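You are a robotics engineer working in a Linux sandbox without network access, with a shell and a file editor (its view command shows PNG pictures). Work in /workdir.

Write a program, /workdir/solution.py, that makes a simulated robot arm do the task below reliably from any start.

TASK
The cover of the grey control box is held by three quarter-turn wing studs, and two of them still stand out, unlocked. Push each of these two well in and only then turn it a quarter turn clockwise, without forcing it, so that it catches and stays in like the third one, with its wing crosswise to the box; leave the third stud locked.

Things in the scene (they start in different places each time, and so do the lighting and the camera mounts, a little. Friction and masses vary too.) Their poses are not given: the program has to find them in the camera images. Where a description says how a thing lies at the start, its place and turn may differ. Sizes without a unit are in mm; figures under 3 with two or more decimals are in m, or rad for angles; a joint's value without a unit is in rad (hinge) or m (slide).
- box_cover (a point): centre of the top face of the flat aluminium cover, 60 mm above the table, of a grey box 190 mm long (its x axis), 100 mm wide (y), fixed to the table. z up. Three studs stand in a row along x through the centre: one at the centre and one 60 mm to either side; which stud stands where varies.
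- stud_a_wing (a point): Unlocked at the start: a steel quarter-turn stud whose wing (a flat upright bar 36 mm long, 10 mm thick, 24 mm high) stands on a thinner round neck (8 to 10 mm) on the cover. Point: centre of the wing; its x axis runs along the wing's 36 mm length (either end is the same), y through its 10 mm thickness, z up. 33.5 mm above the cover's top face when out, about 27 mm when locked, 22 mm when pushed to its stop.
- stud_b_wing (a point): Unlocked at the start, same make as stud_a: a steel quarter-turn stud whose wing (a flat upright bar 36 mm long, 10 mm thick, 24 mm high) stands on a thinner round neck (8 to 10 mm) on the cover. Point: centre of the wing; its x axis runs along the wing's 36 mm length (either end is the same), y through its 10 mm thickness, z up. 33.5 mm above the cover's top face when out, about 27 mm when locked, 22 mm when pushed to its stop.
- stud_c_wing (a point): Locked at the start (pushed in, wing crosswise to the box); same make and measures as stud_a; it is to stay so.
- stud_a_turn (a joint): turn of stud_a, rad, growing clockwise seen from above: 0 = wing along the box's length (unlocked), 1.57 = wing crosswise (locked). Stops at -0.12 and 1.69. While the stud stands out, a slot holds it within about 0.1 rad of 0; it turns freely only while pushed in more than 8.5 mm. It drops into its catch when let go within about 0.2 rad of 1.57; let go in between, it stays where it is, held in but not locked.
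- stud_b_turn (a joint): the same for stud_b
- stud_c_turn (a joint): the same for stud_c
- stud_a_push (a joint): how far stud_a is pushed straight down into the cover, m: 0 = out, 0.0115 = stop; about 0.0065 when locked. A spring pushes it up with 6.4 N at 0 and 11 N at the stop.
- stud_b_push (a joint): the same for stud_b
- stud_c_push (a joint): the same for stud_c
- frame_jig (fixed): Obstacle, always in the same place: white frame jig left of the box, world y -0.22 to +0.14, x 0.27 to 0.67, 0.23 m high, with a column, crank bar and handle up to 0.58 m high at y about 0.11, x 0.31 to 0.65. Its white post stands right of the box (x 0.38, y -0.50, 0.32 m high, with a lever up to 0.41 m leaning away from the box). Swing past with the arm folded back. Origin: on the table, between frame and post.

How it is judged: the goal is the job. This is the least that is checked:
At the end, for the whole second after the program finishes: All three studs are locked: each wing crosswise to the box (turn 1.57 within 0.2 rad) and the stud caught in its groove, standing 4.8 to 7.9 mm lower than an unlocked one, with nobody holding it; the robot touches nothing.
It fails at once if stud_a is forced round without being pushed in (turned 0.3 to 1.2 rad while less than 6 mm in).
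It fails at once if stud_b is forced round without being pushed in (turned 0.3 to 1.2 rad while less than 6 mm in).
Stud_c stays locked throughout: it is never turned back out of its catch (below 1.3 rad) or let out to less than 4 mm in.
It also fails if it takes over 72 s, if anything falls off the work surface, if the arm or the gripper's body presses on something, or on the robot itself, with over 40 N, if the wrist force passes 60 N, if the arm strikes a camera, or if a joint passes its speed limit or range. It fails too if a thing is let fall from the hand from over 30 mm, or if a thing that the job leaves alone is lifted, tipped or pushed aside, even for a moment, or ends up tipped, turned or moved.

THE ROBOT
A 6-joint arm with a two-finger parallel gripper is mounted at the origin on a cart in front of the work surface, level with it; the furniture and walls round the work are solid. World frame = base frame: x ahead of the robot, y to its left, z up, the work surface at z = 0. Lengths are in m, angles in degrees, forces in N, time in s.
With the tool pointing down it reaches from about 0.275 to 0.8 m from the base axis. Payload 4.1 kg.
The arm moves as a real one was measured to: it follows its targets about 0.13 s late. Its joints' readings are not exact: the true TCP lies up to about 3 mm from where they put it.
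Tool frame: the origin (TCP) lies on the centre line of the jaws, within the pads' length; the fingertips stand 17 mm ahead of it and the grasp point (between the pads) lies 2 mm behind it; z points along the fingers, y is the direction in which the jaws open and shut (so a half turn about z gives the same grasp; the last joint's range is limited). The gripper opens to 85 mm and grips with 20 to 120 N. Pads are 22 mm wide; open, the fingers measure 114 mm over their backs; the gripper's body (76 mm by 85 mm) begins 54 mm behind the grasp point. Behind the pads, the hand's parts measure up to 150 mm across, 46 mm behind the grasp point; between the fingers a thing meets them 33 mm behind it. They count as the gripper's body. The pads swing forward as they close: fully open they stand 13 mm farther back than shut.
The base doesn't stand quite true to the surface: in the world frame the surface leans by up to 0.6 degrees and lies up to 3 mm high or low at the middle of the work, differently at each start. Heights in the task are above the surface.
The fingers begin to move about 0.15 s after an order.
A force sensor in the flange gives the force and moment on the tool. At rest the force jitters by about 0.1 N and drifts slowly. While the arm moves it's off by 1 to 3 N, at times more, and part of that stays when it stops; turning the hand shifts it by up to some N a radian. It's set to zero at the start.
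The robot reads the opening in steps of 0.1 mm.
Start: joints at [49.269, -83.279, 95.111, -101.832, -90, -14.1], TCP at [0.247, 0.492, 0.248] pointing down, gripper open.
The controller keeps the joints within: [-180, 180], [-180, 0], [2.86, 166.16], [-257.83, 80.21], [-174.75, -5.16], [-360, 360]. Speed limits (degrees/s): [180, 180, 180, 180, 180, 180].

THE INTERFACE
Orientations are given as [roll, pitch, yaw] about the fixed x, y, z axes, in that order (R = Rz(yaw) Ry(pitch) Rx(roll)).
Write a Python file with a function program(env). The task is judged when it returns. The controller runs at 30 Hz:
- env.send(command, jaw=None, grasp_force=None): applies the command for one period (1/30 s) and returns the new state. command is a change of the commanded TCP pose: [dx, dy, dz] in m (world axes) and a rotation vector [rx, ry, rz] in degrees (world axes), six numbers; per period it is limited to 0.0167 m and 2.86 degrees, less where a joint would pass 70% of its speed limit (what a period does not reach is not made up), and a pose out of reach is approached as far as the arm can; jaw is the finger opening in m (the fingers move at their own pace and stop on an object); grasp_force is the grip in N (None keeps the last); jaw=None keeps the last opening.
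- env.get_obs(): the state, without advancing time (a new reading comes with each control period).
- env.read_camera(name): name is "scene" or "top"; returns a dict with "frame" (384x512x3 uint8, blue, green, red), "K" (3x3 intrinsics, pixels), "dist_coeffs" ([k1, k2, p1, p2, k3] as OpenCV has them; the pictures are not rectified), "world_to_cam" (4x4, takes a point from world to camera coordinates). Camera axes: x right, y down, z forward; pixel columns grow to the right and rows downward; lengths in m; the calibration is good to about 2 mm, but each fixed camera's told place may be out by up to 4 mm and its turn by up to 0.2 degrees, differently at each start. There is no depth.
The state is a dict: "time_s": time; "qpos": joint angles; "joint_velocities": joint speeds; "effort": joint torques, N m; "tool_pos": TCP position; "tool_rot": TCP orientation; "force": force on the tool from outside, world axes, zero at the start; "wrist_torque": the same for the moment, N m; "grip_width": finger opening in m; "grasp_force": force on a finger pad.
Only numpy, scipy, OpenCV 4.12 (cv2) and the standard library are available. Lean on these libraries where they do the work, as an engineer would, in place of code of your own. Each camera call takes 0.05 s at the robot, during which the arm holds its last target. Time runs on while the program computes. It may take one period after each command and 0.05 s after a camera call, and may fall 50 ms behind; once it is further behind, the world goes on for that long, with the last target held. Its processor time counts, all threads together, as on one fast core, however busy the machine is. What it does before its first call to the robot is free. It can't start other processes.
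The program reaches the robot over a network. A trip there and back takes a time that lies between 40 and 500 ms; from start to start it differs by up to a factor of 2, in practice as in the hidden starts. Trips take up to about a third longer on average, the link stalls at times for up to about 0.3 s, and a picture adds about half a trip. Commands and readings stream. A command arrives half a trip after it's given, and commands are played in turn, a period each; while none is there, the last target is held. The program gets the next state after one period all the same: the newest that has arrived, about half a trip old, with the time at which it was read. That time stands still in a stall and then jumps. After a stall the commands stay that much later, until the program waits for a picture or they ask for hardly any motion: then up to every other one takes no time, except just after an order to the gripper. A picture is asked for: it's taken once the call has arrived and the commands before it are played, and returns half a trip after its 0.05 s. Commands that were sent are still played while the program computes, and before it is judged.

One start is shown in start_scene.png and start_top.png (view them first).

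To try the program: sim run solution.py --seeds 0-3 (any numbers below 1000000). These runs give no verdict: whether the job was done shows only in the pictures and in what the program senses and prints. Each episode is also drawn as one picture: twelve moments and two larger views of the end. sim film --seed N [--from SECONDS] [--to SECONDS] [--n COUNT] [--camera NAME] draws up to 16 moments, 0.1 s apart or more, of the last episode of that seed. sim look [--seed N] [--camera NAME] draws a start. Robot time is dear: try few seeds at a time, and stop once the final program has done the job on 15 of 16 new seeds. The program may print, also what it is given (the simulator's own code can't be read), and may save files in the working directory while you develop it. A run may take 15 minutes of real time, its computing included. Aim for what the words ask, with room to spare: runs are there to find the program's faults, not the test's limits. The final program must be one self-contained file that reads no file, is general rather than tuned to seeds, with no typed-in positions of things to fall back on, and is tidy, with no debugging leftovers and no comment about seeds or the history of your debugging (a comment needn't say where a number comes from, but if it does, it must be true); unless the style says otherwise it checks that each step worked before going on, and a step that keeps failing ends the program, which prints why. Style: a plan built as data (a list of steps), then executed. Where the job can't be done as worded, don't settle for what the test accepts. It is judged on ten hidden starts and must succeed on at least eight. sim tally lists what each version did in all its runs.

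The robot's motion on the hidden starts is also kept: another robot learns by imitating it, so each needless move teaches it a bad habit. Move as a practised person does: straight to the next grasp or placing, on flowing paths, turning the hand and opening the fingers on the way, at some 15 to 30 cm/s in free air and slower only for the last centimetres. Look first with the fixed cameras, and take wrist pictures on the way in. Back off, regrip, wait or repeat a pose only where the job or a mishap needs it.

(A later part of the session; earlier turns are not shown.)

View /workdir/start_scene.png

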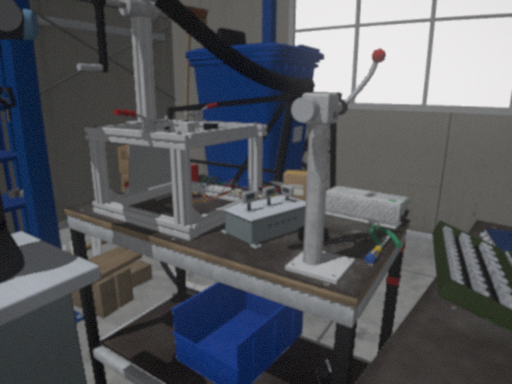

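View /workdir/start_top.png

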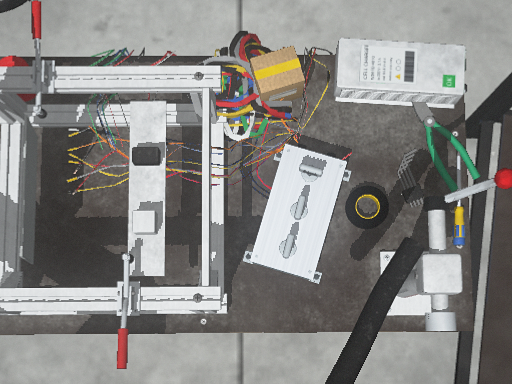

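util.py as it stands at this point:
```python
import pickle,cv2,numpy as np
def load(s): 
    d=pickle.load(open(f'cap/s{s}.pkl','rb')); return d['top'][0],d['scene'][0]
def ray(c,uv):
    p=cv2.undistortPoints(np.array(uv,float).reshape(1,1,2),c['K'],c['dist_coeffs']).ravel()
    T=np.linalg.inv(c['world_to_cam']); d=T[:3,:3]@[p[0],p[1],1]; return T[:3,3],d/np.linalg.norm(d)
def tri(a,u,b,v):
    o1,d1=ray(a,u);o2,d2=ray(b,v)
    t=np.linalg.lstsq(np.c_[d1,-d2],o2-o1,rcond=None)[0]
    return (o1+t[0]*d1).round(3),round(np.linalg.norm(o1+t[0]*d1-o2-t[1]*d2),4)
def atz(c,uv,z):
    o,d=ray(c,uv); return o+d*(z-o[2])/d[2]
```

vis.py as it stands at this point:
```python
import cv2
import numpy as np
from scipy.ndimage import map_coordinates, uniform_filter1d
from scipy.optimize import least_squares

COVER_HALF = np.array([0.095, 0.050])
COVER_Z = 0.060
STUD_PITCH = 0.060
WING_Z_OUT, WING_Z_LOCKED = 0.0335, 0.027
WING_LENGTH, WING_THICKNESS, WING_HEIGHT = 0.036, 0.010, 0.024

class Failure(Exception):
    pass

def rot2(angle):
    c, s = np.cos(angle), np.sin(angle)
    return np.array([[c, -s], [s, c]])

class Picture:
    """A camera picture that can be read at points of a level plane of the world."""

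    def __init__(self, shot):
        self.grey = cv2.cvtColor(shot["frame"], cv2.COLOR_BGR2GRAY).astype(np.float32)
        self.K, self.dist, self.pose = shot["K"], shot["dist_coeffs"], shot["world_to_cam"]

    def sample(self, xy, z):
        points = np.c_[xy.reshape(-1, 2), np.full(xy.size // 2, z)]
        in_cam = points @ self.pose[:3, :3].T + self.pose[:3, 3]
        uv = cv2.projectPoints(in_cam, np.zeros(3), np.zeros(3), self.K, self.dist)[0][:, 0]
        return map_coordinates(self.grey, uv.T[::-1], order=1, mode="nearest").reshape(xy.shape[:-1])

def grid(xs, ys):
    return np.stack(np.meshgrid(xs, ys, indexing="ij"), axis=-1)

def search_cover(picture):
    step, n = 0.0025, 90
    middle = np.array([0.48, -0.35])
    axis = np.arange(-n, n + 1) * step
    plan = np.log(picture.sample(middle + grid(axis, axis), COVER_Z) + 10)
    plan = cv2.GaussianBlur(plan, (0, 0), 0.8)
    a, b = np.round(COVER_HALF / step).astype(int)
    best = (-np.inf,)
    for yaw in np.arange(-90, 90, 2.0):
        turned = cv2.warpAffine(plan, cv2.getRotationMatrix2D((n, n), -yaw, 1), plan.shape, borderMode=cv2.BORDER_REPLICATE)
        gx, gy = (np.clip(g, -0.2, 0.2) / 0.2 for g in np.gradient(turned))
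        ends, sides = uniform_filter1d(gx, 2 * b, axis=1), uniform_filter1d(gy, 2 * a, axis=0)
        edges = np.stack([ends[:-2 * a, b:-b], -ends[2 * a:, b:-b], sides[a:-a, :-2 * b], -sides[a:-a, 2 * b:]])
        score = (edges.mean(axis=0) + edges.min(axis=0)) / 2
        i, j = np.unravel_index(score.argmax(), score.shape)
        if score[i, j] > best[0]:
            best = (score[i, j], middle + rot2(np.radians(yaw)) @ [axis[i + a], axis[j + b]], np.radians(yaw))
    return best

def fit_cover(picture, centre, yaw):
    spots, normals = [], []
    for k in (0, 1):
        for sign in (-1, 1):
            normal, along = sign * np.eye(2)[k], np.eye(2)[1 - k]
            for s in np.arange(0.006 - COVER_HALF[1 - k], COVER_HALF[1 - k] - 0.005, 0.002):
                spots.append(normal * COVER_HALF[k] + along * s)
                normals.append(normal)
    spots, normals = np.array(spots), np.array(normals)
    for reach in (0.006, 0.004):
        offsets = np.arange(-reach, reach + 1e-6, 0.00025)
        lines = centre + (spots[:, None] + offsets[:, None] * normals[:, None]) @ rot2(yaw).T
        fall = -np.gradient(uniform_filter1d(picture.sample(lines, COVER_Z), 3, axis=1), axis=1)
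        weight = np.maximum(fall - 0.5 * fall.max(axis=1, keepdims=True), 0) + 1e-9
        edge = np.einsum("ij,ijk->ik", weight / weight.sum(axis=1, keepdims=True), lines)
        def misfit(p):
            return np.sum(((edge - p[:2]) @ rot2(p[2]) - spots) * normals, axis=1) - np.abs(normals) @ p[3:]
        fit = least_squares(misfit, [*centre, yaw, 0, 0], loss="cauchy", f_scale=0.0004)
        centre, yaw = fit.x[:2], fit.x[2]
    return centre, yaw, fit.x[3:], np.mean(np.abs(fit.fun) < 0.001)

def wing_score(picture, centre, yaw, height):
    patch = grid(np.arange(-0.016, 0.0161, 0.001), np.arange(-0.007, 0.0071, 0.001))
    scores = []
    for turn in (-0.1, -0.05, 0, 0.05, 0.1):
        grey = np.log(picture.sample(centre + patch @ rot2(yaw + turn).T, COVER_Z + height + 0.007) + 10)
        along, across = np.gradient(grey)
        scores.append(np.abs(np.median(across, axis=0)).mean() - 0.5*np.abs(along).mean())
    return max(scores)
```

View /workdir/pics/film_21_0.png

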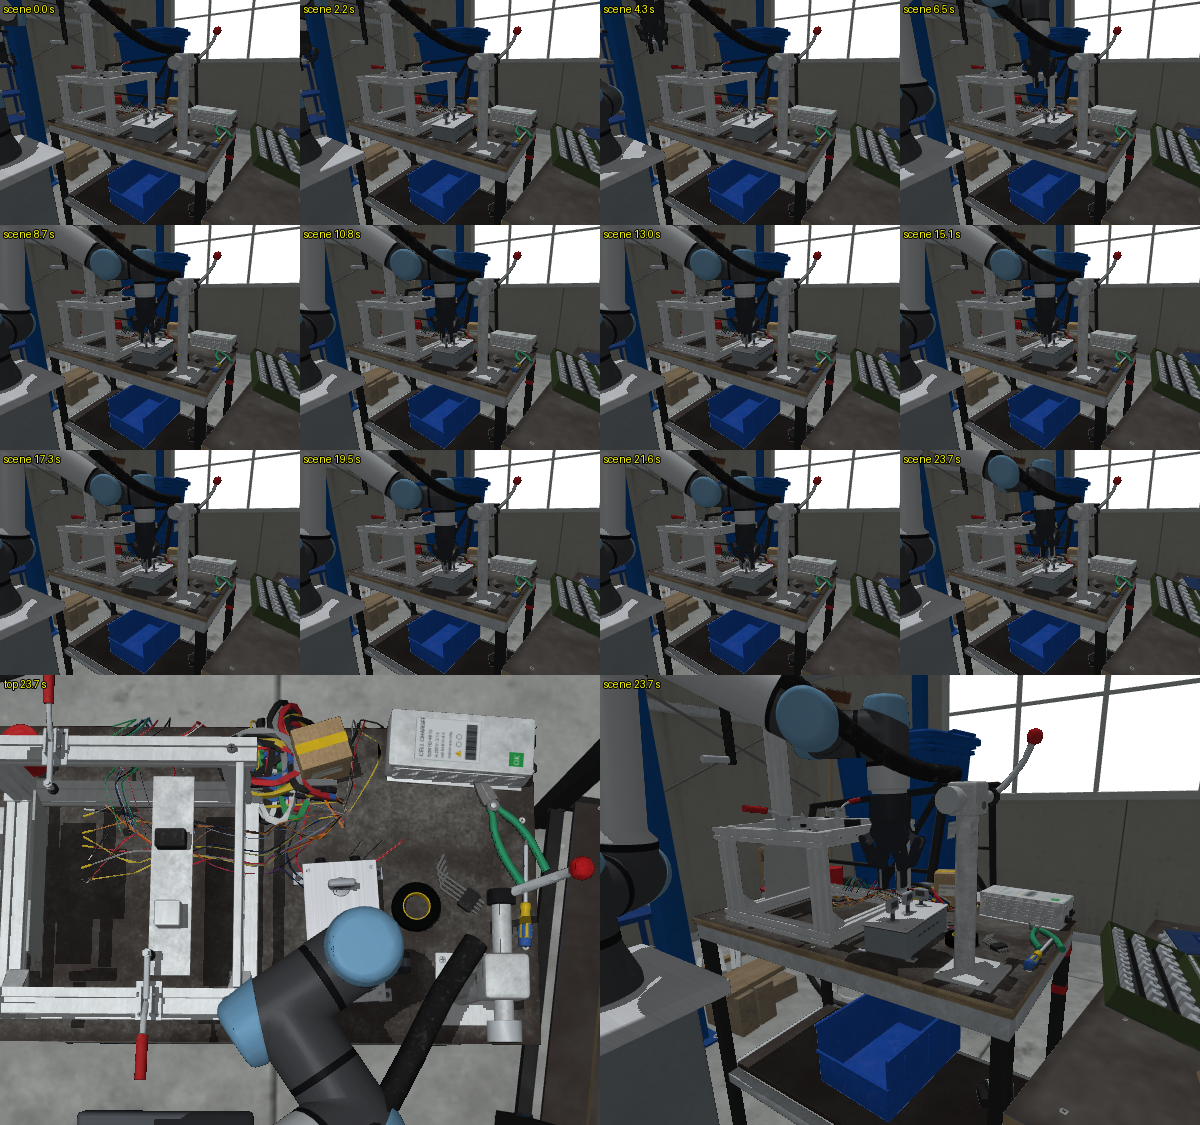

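```bash
cd /workdir; cat > solution.py <<'E'
"""Lock the two unlocked quarter-turn wing studs on the cover of the control box.

The top camera gives the cover's pose and tells which wing is already crosswise. That places
the studs to some millimetres; the rest is found by feel while the hand grips and turns a wing.
Lengths are in m, angles in rad, forces in N.
"""
from dataclasses import dataclass
from typing import Callable, Optional

import cv2
import numpy as np
from scipy.interpolate import BSpline
from scipy.ndimage import map_coordinates, uniform_filter1d
from scipy.optimize import least_squares

# The box and its studs
COVER_HALF = np.array([0.095, 0.050])
COVER_Z = 0.060
STUD_PLACES = (-0.060, 0.0, 0.060)
WING_Z_OUT = COVER_Z + 0.0335
WING_Z_LOCKED = COVER_Z + 0.027
WING_THICKNESS = 0.010
QUARTER_TURN = np.pi / 2

# The cell: the square searched for the box, and the spline points that lead round the frame jig
SEARCH_MIDDLE, SEARCH_HALF = np.array([0.48, -0.35]), 0.225
ROUND_THE_JIG = ((0.185, 0.20, 0.32), (0.215, -0.08, 0.375))
OVER_THE_JIG_Z = 0.345

# Handling
GRASP_Z = WING_Z_OUT + 0.006       # the fingertips end level with the wing's lower edge
CLEAR_Z = GRASP_Z + 0.040          # the fingertips stand clear above all wings
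PUSH_DEPTH = 0.0108                # just short of the stop
LEAST_DEPTH = 0.0095               # the stud turns freely from 8.5 mm
SEAT_DEPTH = 0.0070                # below the ledge's 8.5 mm, so reached only in the catch
JAW_WIDE, JAW_NARROW = 0.036, 0.024
FEEL_GRIP, HOLD_GRIP = 20.0, 40.0
FINGER_GIVE = 0.00008              # sideways give per newton that the joints do not show
BUMP_FORCE, LANDING_FORCE, STOP_FORCE, STRAIN_FORCE = 20.0, 5.0, 16.0, 35.0
TURN_TORQUE = 0.5                  # N m

# Motion
PERIOD = 1 / 30
SPEED, ACCELERATION, BRAKING = 0.28, 0.8, 0.25
YAW_RADIUS = 0.2                   # path length that a radian of hand turn counts for
TRIES = 3


class Failure(Exception):
    """The job cannot go on."""


class Mishap(Failure):
    """A step did not work, but may be tried again."""


def rot2(angle):
    c, s = np.cos(angle), np.sin(angle)
    return np.array([[c, -s], [s, c]])


def wrap(angle, span=2 * np.pi):
    return (angle + span / 2) % span - span / 2


def grid(xs, ys):
    return np.stack(np.meshgrid(xs, ys, indexing="ij"), axis=-1)


# ------------------------------------------------------------------------------------ seeing

class Picture:
    """A camera picture that can be read at points of a level plane of the world."""

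    def __init__(self, shot):
        self.grey = cv2.cvtColor(shot["frame"], cv2.COLOR_BGR2GRAY).astype(np.float32)
        self.K, self.dist, self.pose = shot["K"], shot["dist_coeffs"], shot["world_to_cam"]

    def sample(self, xy, z):
        points = np.c_[xy.reshape(-1, 2), np.full(xy.size // 2, z)]
        in_camera = points @ self.pose[:3, :3].T + self.pose[:3, 3]
        uv = cv2.projectPoints(in_camera, np.zeros(3), np.zeros(3), self.K, self.dist)[0][:, 0]
        grey = map_coordinates(self.grey, uv.T[::-1], order=1, mode="nearest")
        return grey.reshape(xy.shape[:-1])

    def log_sample(self, xy, z):
        """Log brightness, in which an edge is about as strong in shadow as in light."""
        return np.log(self.sample(xy, z) + 10)


def search_cover(picture):
    """Rough centre and yaw of the cover-sized rectangle that is best outlined on all sides."""
    cell = 0.0025
    n = round(SEARCH_HALF / cell)
    axis = np.arange(-n, n + 1) * cell
    plan = picture.log_sample(SEARCH_MIDDLE + grid(axis, axis), COVER_Z)
    plan = cv2.GaussianBlur(plan, (0, 0), 0.8)
    a, b = np.round(COVER_HALF / cell).astype(int)
    candidates = []
    for degrees in np.arange(-90.0, 90.0, 2.0):
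        turned = cv2.warpAffine(plan, cv2.getRotationMatrix2D((n, n), -degrees, 1), plan.shape,
                                borderMode=cv2.BORDER_REPLICATE)
        gx, gy = np.clip(np.gradient(turned), -0.2, 0.2)
        ends, sides = uniform_filter1d(gx, 2 * b, axis=1), uniform_filter1d(gy, 2 * a, axis=0)
        edges = np.stack([ends[:-2 * a, b:-b], -ends[2 * a:, b:-b],
                          sides[a:-a, :-2 * b], -sides[a:-a, 2 * b:]])
        score = edges.mean(axis=0) + edges.min(axis=0)
        i, j = np.unravel_index(score.argmax(), score.shape)
        yaw = np.radians(degrees)
        centre = SEARCH_MIDDLE + rot2(yaw) @ [axis[i + a], axis[j + b]]
        candidates.append((score[i, j], centre, yaw))
    return max(candidates, key=lambda candidate: candidate[0])[1:]


def fit_cover(picture, centre, yaw):
    """Refine the cover's centre and yaw on its edges, to a fraction of a pixel."""
    spots, normals = [], []
    for normal in np.array([[1, 0], [-1, 0], [0, 1], [0, -1]]):
        along = np.abs(normal[::-1])
        half = COVER_HALF @ along - 0.006
        for s in np.arange(-half, half, 0.002):
            spots.append(normal * COVER_HALF + along * s)
            normals.append(normal)
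    spots, normals = np.array(spots), np.array(normals)

    def misfit(p, edge):
        outward = np.sum(((edge - p[:2]) @ rot2(p[2]) - spots) * normals, axis=1)
        return outward - np.abs(normals) @ p[3:]

    for reach in (0.006, 0.004):
        offsets = np.arange(-reach, reach, 0.00025)
        lines = centre + (spots[:, None] + offsets[:, None] * normals[:, None]) @ rot2(yaw).T
        fall = -np.gradient(uniform_filter1d(picture.sample(lines, COVER_Z), 3, axis=1), axis=1)
        weight = np.maximum(fall - 0.5 * fall.max(axis=1, keepdims=True), 0) + 1e-9
        edge = np.einsum("ij,ijk->ik", weight / weight.sum(axis=1, keepdims=True), lines)
        fit = least_squares(misfit, [*centre, yaw, 0, 0], loss="cauchy", f_scale=0.0004,
                            args=(edge,))
        centre, yaw, oversize = fit.x[:2], fit.x[2], fit.x[3:]
    if np.mean(np.abs(fit.fun) < 0.001) < 0.6 or np.abs(oversize).max() > 0.003:
        raise Mishap("no outline in the top picture fits the cover")
    return centre, yaw


def wing_score(picture, centre, yaw, wing_z):
    """How much the picture looks like the top of a wing lying in the given direction."""
    patch = grid(np.linspace(-0.016, 0.016, 33), np.linspace(-0.007, 0.007, 15))
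    scores = []
    for skew in np.linspace(-0.1, 0.1, 5):
        shade = picture.log_sample(centre + patch @ rot2(yaw + skew).T, wing_z + 0.007)
        along, across = np.gradient(shade)
        scores.append(np.abs(np.median(across, axis=0)).mean() - 0.5 * np.abs(along).mean())
    return max(scores)


def find_unlocked_studs(picture):
    """The places of the two unlocked studs, the nearer one first, and the box's yaw."""
    centre, yaw = fit_cover(picture, *search_cover(picture))
    studs = [centre + rot2(yaw) @ [x, 0] for x in STUD_PLACES]
    crosswise = [wing_score(picture, stud, yaw + QUARTER_TURN, WING_Z_LOCKED)
                 - wing_score(picture, stud, yaw, WING_Z_OUT) for stud in studs]
    _, runner_up, locked = np.argsort(crosswise)
    if crosswise[locked] - crosswise[runner_up] < 0.04:
        raise Mishap("cannot tell which stud is the locked one")
    del studs[locked]
    return sorted(studs, key=np.linalg.norm), yaw


# ------------------------------------------------------------------------------------ moving

def flowing_path(points):
    """Poses (x, y, z, yaw), one a period, along the B-spline with the given control poses."""
    scale = np.array([1, 1, 1, YAW_RADIUS])
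    degree = min(3, len(points) - 1)
    knots = np.r_[[0] * degree, np.linspace(0, 1, len(points) - degree + 1), [1] * degree]
    spline = BSpline(knots, np.array(points) * scale, degree)
    u = np.linspace(0, 1, 300)
    steps = np.diff(spline(u), axis=0)
    ds = np.linalg.norm(steps, axis=1) + 1e-9
    bend = np.linalg.norm(np.diff(steps / ds[:, None], axis=0), axis=1) / ds[1:]
    speed = np.r_[0, np.minimum(SPEED, np.sqrt(ACCELERATION / (bend + 1e-9))), 0]
    speed = np.minimum(speed, np.sqrt(2 * BRAKING * np.r_[np.cumsum(ds[::-1])[::-1], 0]))
    for i in range(len(ds)):
        speed[i + 1] = min(speed[i + 1], np.sqrt(speed[i] ** 2 + 2 * ACCELERATION * ds[i]))
    for i in reversed(range(len(ds))):
        speed[i] = min(speed[i], np.sqrt(speed[i + 1] ** 2 + 2 * ACCELERATION * ds[i]))
    times = np.r_[0, np.cumsum(2 * ds / (speed[1:] + speed[:-1]))]
    ticks = np.arange(PERIOD, times[-1] + PERIOD, PERIOD)
    return spline(np.interp(ticks, times, u)) / scale


def eased(start, end, seconds):
    """Values, one a period, that go from start to end with a soft start and stop."""
    phase = np.linspace(0, np.pi, round(seconds / PERIOD) + 1)[1:]
    return start + (end - start) * (1 - np.cos(phase)) / 2


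class Arm:
    """The downward-pointing hand: its commanded pose (x, y, z, yaw) and its newest readings."""

    def __init__(self, env):
        self.env = env
        self.state = env.get_obs()
        self.target = self.pose
        self.zero_force, self.zero_torque = np.zeros(3), 0.0

    @property
    def pose(self):
        return np.r_[self.state["tool_pos"], np.radians(self.state["tool_rot"][2])]

    @property
    def force(self):
        return self.state["force"] - self.zero_force

    @property
    def torque(self):
        return self.state["wrist_torque"][2] - self.zero_torque

    @property
    def width(self):
        return self.state["grip_width"]

    def send(self, pose=None, jaw=None, grip=None):
        pose = self.target if pose is None else np.array(pose)
        change = pose - self.target
        self.state = self.env.send([*change[:3], 0, 0, np.degrees(change[3])],
                                   jaw=jaw, grasp_force=grip)
        self.target = pose

    def tare(self, states):
        self.zero_force = np.mean([state["force"] for state in states], axis=0)
        self.zero_torque = np.mean([state["wrist_torque"][2] for state in states])

    def until(self, done, why, tick=None, seconds=2.0):
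        """Hold the pose, or repeat tick, until done() holds."""
        for _ in range(round(seconds / PERIOD)):
            if done():
                return
            (tick or self.send)()
        raise Mishap(why)

    def is_level_with_target(self, tolerance):
        return abs(self.pose[2] - self.target[2]) < tolerance


class StudAxis:
    """Kalman filter for where the held stud's axis stands and how far along the wing from the
    hand's centre line that is. It tells where the hand holds the wing without strain."""

    def __init__(self, hand_xy, doubt):
        self.x = np.r_[hand_xy, 0.0]
        self.cov = np.diag([0.02, 0.02, doubt]) ** 2

    @staticmethod
    def model(yaw):
        return np.c_[np.eye(2), -rot2(yaw)[:, 0]]

    def update(self, pose, force):
        H = self.model(pose[3])
        self.cov += np.eye(3) * 0.00005 ** 2
        gain = self.cov @ H.T @ np.linalg.inv(H @ self.cov @ H.T + np.eye(2) * 0.0002 ** 2)
        self.x += gain @ (pose[:2] + FINGER_GIVE * force[:2] - H @ self.x)
        self.cov -= gain @ H @ self.cov

    def hand_place(self, yaw):
        return self.model(yaw) @ self.x


# ------------------------------------------------------------------------------------ the job

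class Job:
    """The actions that the plan is made of. Each one checks its own result."""

    def __init__(self, env):
        self.env = env
        self.arm = Arm(env)
        self.studs = []              # unlocked studs, as the camera places them
        self.grasp_yaw = None
        self.offset = np.zeros(2)    # felt place of a stud less its seen place
        self.offset_felt = False
        self.opening = JAW_WIDE
        self.axis = None
        self.out_z = None            # hand height at which the held stud is fully out
        self.extra_depth = self.extra_turn = 0.0

    def look(self):
        self.studs, box_yaw = find_unlocked_studs(Picture(self.env.read_camera("top")))
        hand_yaw = self.arm.target[3]
        self.grasp_yaw = hand_yaw + wrap(box_yaw - hand_yaw, np.pi)

    def reach(self, stud):
        """Go in one sweep to where the open fingers straddle the wing."""
        arm, yaw = self.arm, self.grasp_yaw
        x, y = self.studs[stud] + self.offset
        start = arm.target
        if start[1] > ROUND_THE_JIG[-1][1]:
            turning = np.linspace(start[3], yaw, len(ROUND_THE_JIG) + 2)[1:-1]
            lead_in = [*np.c_[ROUND_THE_JIG, turning], (x - 0.04, y - 0.01, OVER_THE_JIG_Z, yaw),
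                       (x, y, CLEAR_Z + 0.06, yaw)]
        else:
            lead_in = [(*start[:2], z, start[3]) for z in (CLEAR_Z - 0.012, CLEAR_Z + 0.003)
                       if z > start[2]] + [(x, y, CLEAR_Z + 0.003, yaw)]
        path = flowing_path([start, *lead_in, (x, y, CLEAR_Z - 0.012, yaw), (x, y, GRASP_Z, yaw)])
        in_free_air = []
        for pose in path:
            arm.send(pose, jaw=self.opening, grip=FEEL_GRIP)
            if np.linalg.norm(arm.force) > BUMP_FORCE:
                raise Failure("the hand ran into something")
            if arm.pose[2] > CLEAR_Z - 0.012:
                in_free_air.append(arm.state)
        if in_free_air:
            arm.tare(in_free_air[-6:])
        arm.until(lambda: arm.is_level_with_target(0.0015) or arm.force[2] > BUMP_FORCE,
                  "the hand does not get down to the wing")
        if arm.force[2] > LANDING_FORCE:
            raise Mishap("a finger came down on top of the wing")

    def back_off(self):
        self.lift()
        self.opening += 0.012

    def grip(self):
        """Close slowly, and slide the hand onto the wing's middle once a pad feels it."""
        arm = self.arm
        across = np.r_[rot2(self.grasp_yaw)[:, 1], 0, 0]
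        closing_speed = 0.040 if self.offset_felt else 0.020
        jaw, open_width = self.opening, arm.width
        middle, untouched = arm.target @ across, []
        for _ in range(round(5.0 / PERIOD)):
            pad_force, side_force = arm.state["grasp_force"], arm.force @ across[:3]
            gap = max(arm.width - WING_THICKNESS, 0) / 2
            if pad_force == 0 and arm.width > open_width - 0.002:
                untouched.append(arm.state)
                arm.tare(untouched[-6:])
            elif pad_force > 0.5 and (abs(side_force) > 1.5 or gap == 0):
                middle = arm.pose @ across + np.sign(side_force) * gap + FINGER_GIVE * side_force
            if gap < 0.0005 and pad_force > FEEL_GRIP / 2:
                break
            jaw = np.clip(arm.width - 0.4 * closing_speed, jaw - closing_speed * PERIOD, jaw)
            slide = np.clip(middle - arm.target @ across, -0.001, 0.001)
            arm.send(arm.target + slide * across, jaw=max(jaw, 0.0))
        else:
            raise Mishap(f"no wing between the pads at {arm.width * 1000:.1f} mm")
        if arm.width < WING_THICKNESS - 0.003:
            raise Mishap(f"the fingers closed to {arm.width * 1000:.1f} mm, past the wing")
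        arm.send(jaw=0.0, grip=HOLD_GRIP)
        self.axis = StudAxis(arm.target[:2], 0.001 if self.offset_felt else 0.005)
        self.out_z = arm.target[2]
        self.extra_depth = self.extra_turn = 0.0

    def guide(self, depth=None, yaw=None):
        """One period with the wing in hand, yielding sideways and to the stud's stop."""
        arm = self.arm
        if np.linalg.norm(arm.force) > STRAIN_FORCE:
            raise Mishap(f"the stud resists with {np.linalg.norm(arm.force):.0f} N")
        self.axis.update(arm.pose, arm.force)
        yaw = arm.target[3] if yaw is None else yaw
        z = arm.target[2] if depth is None else self.out_z - depth
        if arm.force[2] > STOP_FORCE:
            z = max(z, arm.pose[2] + 0.0001)
        slide = np.clip(self.axis.hand_place(yaw) - arm.target[:2], -0.001, 0.001)
        arm.send([*(arm.target[:2] + slide), z, yaw])

    def guide_to_depth(self, depth, seconds):
        for step in eased(self.out_z - self.arm.target[2], depth, seconds):
            self.guide(depth=step)
        self.arm.until(lambda: self.arm.is_level_with_target(0.0006),
                       "the stud does not follow the hand", self.guide)

    def push(self):
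        self.guide_to_depth(PUSH_DEPTH + self.extra_depth, 0.6)
        depth, spring = self.out_z - self.arm.pose[2], self.arm.force[2]
        if depth < LEAST_DEPTH or spring < 4.0:
            raise Mishap(f"the stud is {depth * 1000:.1f} mm in, pushing back with {spring:.1f} N")

    def regrip(self):
        self.guide_to_depth(0.0, 0.5)
        self.open()
        self.grip()

    def turn(self):
        """Turn clockwise to crosswise, and give up at once if the wing does not go lightly."""
        arm = self.arm
        goal = self.grasp_yaw - QUARTER_TURN - self.extra_turn

        def turn_lightly(yaw=None):
            if abs(arm.torque) > TURN_TORQUE:
                raise Mishap(f"the wing resists turning with {abs(arm.torque):.2f} N m")
            self.guide(yaw=yaw)

        for yaw in eased(arm.target[3], goal, 1.8):
            turn_lightly(yaw)
        arm.until(lambda: abs(wrap(arm.pose[3] - goal)) < 0.03,
                  "the hand does not get round", turn_lightly)
        if abs(arm.width - WING_THICKNESS) > 0.002:
            raise Failure("the wing has twisted in the fingers")

    def turn_back_and_push_deeper(self):
        for yaw in eased(self.arm.target[3], self.grasp_yaw, 1.8):
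            self.guide(yaw=yaw)
        self.extra_depth += 0.001
        self.push()

    def seat(self, stud):
        """Let the stud rise into its catch. Its spring follows the hand that far only there."""
        pushed_force = self.arm.force[2]
        self.guide_to_depth(SEAT_DEPTH + 0.0005, 0.3)
        if self.arm.force[2] < min(pushed_force, 11.0) - 9.0:
            raise Mishap("the stud stays on its ledge and does not rise into the catch")
        self.offset, self.offset_felt = self.axis.x[:2] - self.studs[stud], True
        self.opening = JAW_NARROW

    def push_and_turn_further(self):
        self.extra_turn += 0.05
        self.push()
        self.turn()

    def open(self):
        arm = self.arm
        arm.send(jaw=self.opening, grip=FEEL_GRIP)
        arm.until(lambda: arm.width > WING_THICKNESS + 0.003, "the fingers do not open")

    def lift(self):
        arm = self.arm
        if arm.target[2] < CLEAR_Z:
            for pose in flowing_path([arm.target, (*arm.target[:2], CLEAR_Z + 0.01, arm.target[3])]):
                arm.send(pose)
        arm.until(lambda: arm.is_level_with_target(0.003), "the hand does not come clear")


@dataclass
class Step:
    name: str
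    action: Callable
    args: tuple = ()
    remedy: Optional[Callable] = None    # done before the step is tried again


def build_plan(job):
    plan = [Step("find the studs", job.look)]
    for stud, which in enumerate(("nearer", "farther")):
        plan += [
            Step(f"reach the {which} stud", job.reach, (stud,), job.back_off),
            Step(f"grip the {which} stud", job.grip, remedy=job.open),
            Step(f"push the {which} stud in", job.push, remedy=job.regrip),
            Step(f"turn the {which} stud", job.turn, remedy=job.turn_back_and_push_deeper),
            Step(f"seat the {which} stud", job.seat, (stud,), job.push_and_turn_further),
            Step(f"let go of the {which} stud", job.open),
        ]
    return plan + [Step("lift clear", job.lift)]


def run_step(step):
    for tries_left in reversed(range(TRIES)):
        try:
            return step.action(*step.args)
        except Mishap as mishap:
            if not tries_left:
                raise
            print(f"Trying again to {step.name}: {mishap}.")
            if step.remedy:
                step.remedy()


def program(env):
    job = Job(env)
    for step in build_plan(job):
        try:
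            run_step(step)
        except Failure as failure:
            print(f"Stopped, could not {step.name}: {failure}.")
            job.arm.send(jaw=job.opening)
            return
    print("Both studs are pushed in, turned crosswise and seated in their catches.")
E
cat > clear.py <<'E'
import numpy as np, solution as S
from util import *
def boxd(p,lo,hi,r,z0,z1):
    dxy=np.linalg.norm(np.maximum(0,np.maximum(np.array(lo[:2])-p[:,:2],p[:,:2]-hi[:2])),axis=1)-r
    dz=np.maximum(lo[2]-(p[:,2]+z1),p[:,2]+z0-hi[2])
    return np.where((dxy>0)&(dz>0),np.hypot(dxy,dz),np.maximum(dxy,dz)).min()
parts=[(.035,-.017,.02),(.066,.02,.09),(.05,.09,.31)]
obs=dict(frame=([.30,-.227,0],[.67,.14,.235]),clamp=([.262,-.115,.2],[.42,-.085,.30]),crank=([.31,.09,0],[.65,.13,.58]),post=([.30,-.53,0],[.46,-.47,.32]))
class E:
    def __init__(s,t): s.t=t; s.p=np.array([.2465,.4916,.2483,np.radians(63.4)]); s.L=[]
    def get_obs(s): return dict(tool_pos=s.p[:3],tool_rot=[180,0,np.degrees(s.p[3])],force=np.zeros(3),wrist_torque=np.zeros(3),grip_width=.03)
    def read_camera(s,n): return s.t
    def send(s,c,**k): s.p=s.p+[*c[:3],np.radians(c[5])]; s.L.append(s.p); return s.get_obs()
for sd in range(20):
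    e=E(load(sd)[0]); j=S.Job(e); j.look(); j.reach(0); p=np.array(e.L); d=np.diff(p,axis=0)
    print(sd,len(p)/30,{k:round(min(boxd(p,*v,*q) for q in parts)*1e3) for k,v in obs.items()},'rmin',np.linalg.norm(p[:,:2],axis=1).min().round(3),'xyerr at tips',(np.linalg.norm(p[p[:,2]<.128,:2]-p[-1,:2],axis=1).max()*1e3).round(1),end=' ')
    j.arm.send(j.arm.target+[0,0,-.007,-np.pi/2]); e.L=[]; j.reach(1); p=np.array(e.L)
    print('hop',round(len(p)/30,2),np.degrees(np.abs(np.diff(p[:,3])).max()).round(2))
    if sd in(0,1):
        for q in p[::3]: print('    ',((q[:3]-[*p[0,:2],.0995])*1e3).round(1),np.degrees(q[3]-p[0,3]).round(1))
E
python3 clear.py
```

```text
0 4.7 {'frame': 43, 'clamp': 40, 'crank': 38, 'post': 66} rmin 0.215 xyerr at tips 0.2 hop 2.2 2.63
     [ 0.   0.  -6.3] 0.0
     [0.  0.  0.1] 0.0
     [ 0.2  0.  14.7] 0.2
     [ 1.1  0.1 27.1] 1.7
     [ 3.4  0.2 34.3] 5.2
     [ 7.5  0.5 38.1] 11.3
     [12.7  0.8 40.1] 19.1
     [18.   1.2 41.2] 27.0
     [23.2  1.5 41.8] 34.9
     [28.4  1.8 42.1] 42.8
     [33.7  2.2 42. ] 50.6
     [38.8  2.5 41.6] 58.3
     [43.5  2.8 40.9] 65.4
     [47.7  3.1 40. ] 71.7
     [51.5  3.3 38.6] 77.3
     [54.7  3.5 36.5] 82.2
     [57.4  3.7 32.6] 86.3
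     [59.2  3.8 25.1] 89.0
     [59.8  3.9 15.6] 89.8
     [59.9  3.9  8. ] 90.0
     [59.9  3.9  2.9] 90.0
     [59.9  3.9  0.5] 90.0
1 4.666666666666667 {'frame': 16, 'clamp': 40, 'crank': 37, 'post': 92} rmin 0.216 xyerr at tips 0.2 hop 2.27 2.5
     [ 0.   0.  -6.3] 0.0
     [ 0.  -0.   0.1] 0.0
     [ 0.3 -0.  14.6] 0.2
     [ 2.2 -0.  27. ] 1.6
     [ 6.7 -0.1 34.1] 5.0
     [14.6 -0.2 38. ] 10.9
     [24.5 -0.4 40. ] 18.4
     [34.5 -0.6 41.1] 25.9
     [44.5 -0.7 41.7] 33.4
     [54.5 -0.9 42. ] 40.8
     [64.4 -1.1 42. ] 48.3
     [74.4 -1.2 41.8] 55.8
     [83.8 -1.4 41.2] 62.9
     [92.4 -1.5 40.4] 69.3
     [100.   -1.6  39.2] 75.0
     [106.7  -1.8  37.6] 80.1
     [112.5  -1.9  34.9] 84.4
     [117.1  -1.9  29.6] 87.8
     [119.4  -2.   20.7] 89.5
     [119.9  -2.   11.9] 89.9
     [120.   -2.    5.4] 90.0
     [120.   -2.    1.5] 90.0
     [ 1.2e+02 -2.0e+00  1.0e-01] 90.0
2 4.733333333333333 {'frame': 25, 'clamp': 40, 'crank': 36, 'post': 83} rmin 0.218 xyerr at tips 0.2 hop 2.2 2.63
3 4.8 {'frame': 50, 'clamp': 40, 'crank': 36, 'post': 58} rmin 0.217 xyerr at tips 0.1 hop 2.27 2.5
4 4.733333333333333 {'frame': 41, 'clamp': 40, 'crank': 36, 'post': 67} rmin 0.218 xyerr at tips 0.2 hop 2.2 2.63
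5 4.7 {'frame': 26, 'clamp': 40, 'crank': 36, 'post': 83} rmin 0.217 xyerr at tips 0.2 hop 2.2 2.63
6 4.733333333333333 {'frame': 11, 'clamp': 40, 'crank': 36, 'post': 98} rmin 0.217 xyerr at tips 0.2 hop 2.27 2.5
7 4.833333333333333 {'frame': 28, 'clamp': 39, 'crank': 33, 'post': 82} rmin 0.222 xyerr at tips 0.2 hop 2.2 2.63
8 4.9 {'frame': 56, 'clamp': 39, 'crank': 32, 'post': 58} rmin 0.223 xyerr at tips 0.2 hop 2.2 2.63
9 4.7 {'frame': 45, 'clamp': 40, 'crank': 38, 'post': 64} rmin 0.214 xyerr at tips 0.2 hop 2.2 2.63
10 4.8 {'frame': 27, 'clamp': 39, 'crank': 34, 'post': 82} rmin 0.221 xyerr at tips 0.2 hop 2.2 2.63
11 4.8 {'frame': 32, 'clamp': 39, 'crank': 35, 'post': 76} rmin 0.219 xyerr at tips 0.2 hop 2.27 2.5
12 4.866666666666666 {'frame': 21, 'clamp': 40, 'crank': 33, 'post': 88} rmin 0.221 xyerr at tips 0.1 hop 2.27 2.5
13 4.966666666666667 {'frame': 35, 'clamp': 39, 'crank': 31, 'post': 83} rmin 0.224 xyerr at tips 0.2 hop 2.2 2.63
14 4.833333333333333 {'frame': 32, 'clamp': 39, 'crank': 33, 'post': 79} rmin 0.222 xyerr at tips 0.2 hop 2.2 2.63
15 4.8 {'frame': 34, 'clamp': 39, 'crank': 35, 'post': 74} rmin 0.219 xyerr at tips 0.2 hop 2.2 2.63
16 4.833333333333333 {'frame': 64, 'clamp': 39, 'crank': 35, 'post': 44} rmin 0.219 xyerr at tips 0.2 hop 2.27 2.5
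17 4.666666666666667 {'frame': 39, 'clamp': 40, 'crank': 39, 'post': 70} rmin 0.213 xyerr at tips 0.2 hop 2.27 2.5
18 4.833333333333333 {'frame': 48, 'clamp': 39, 'crank': 36, 'post': 61} rmin 0.218 xyerr at tips 0.2 hop 2.27 2.5
19 4.833333333333333 {'frame': 65, 'clamp': 39, 'crank': 36, 'post': 43} rmin 0.218 xyerr at tips 0.2 hop 2.27 2.5
```

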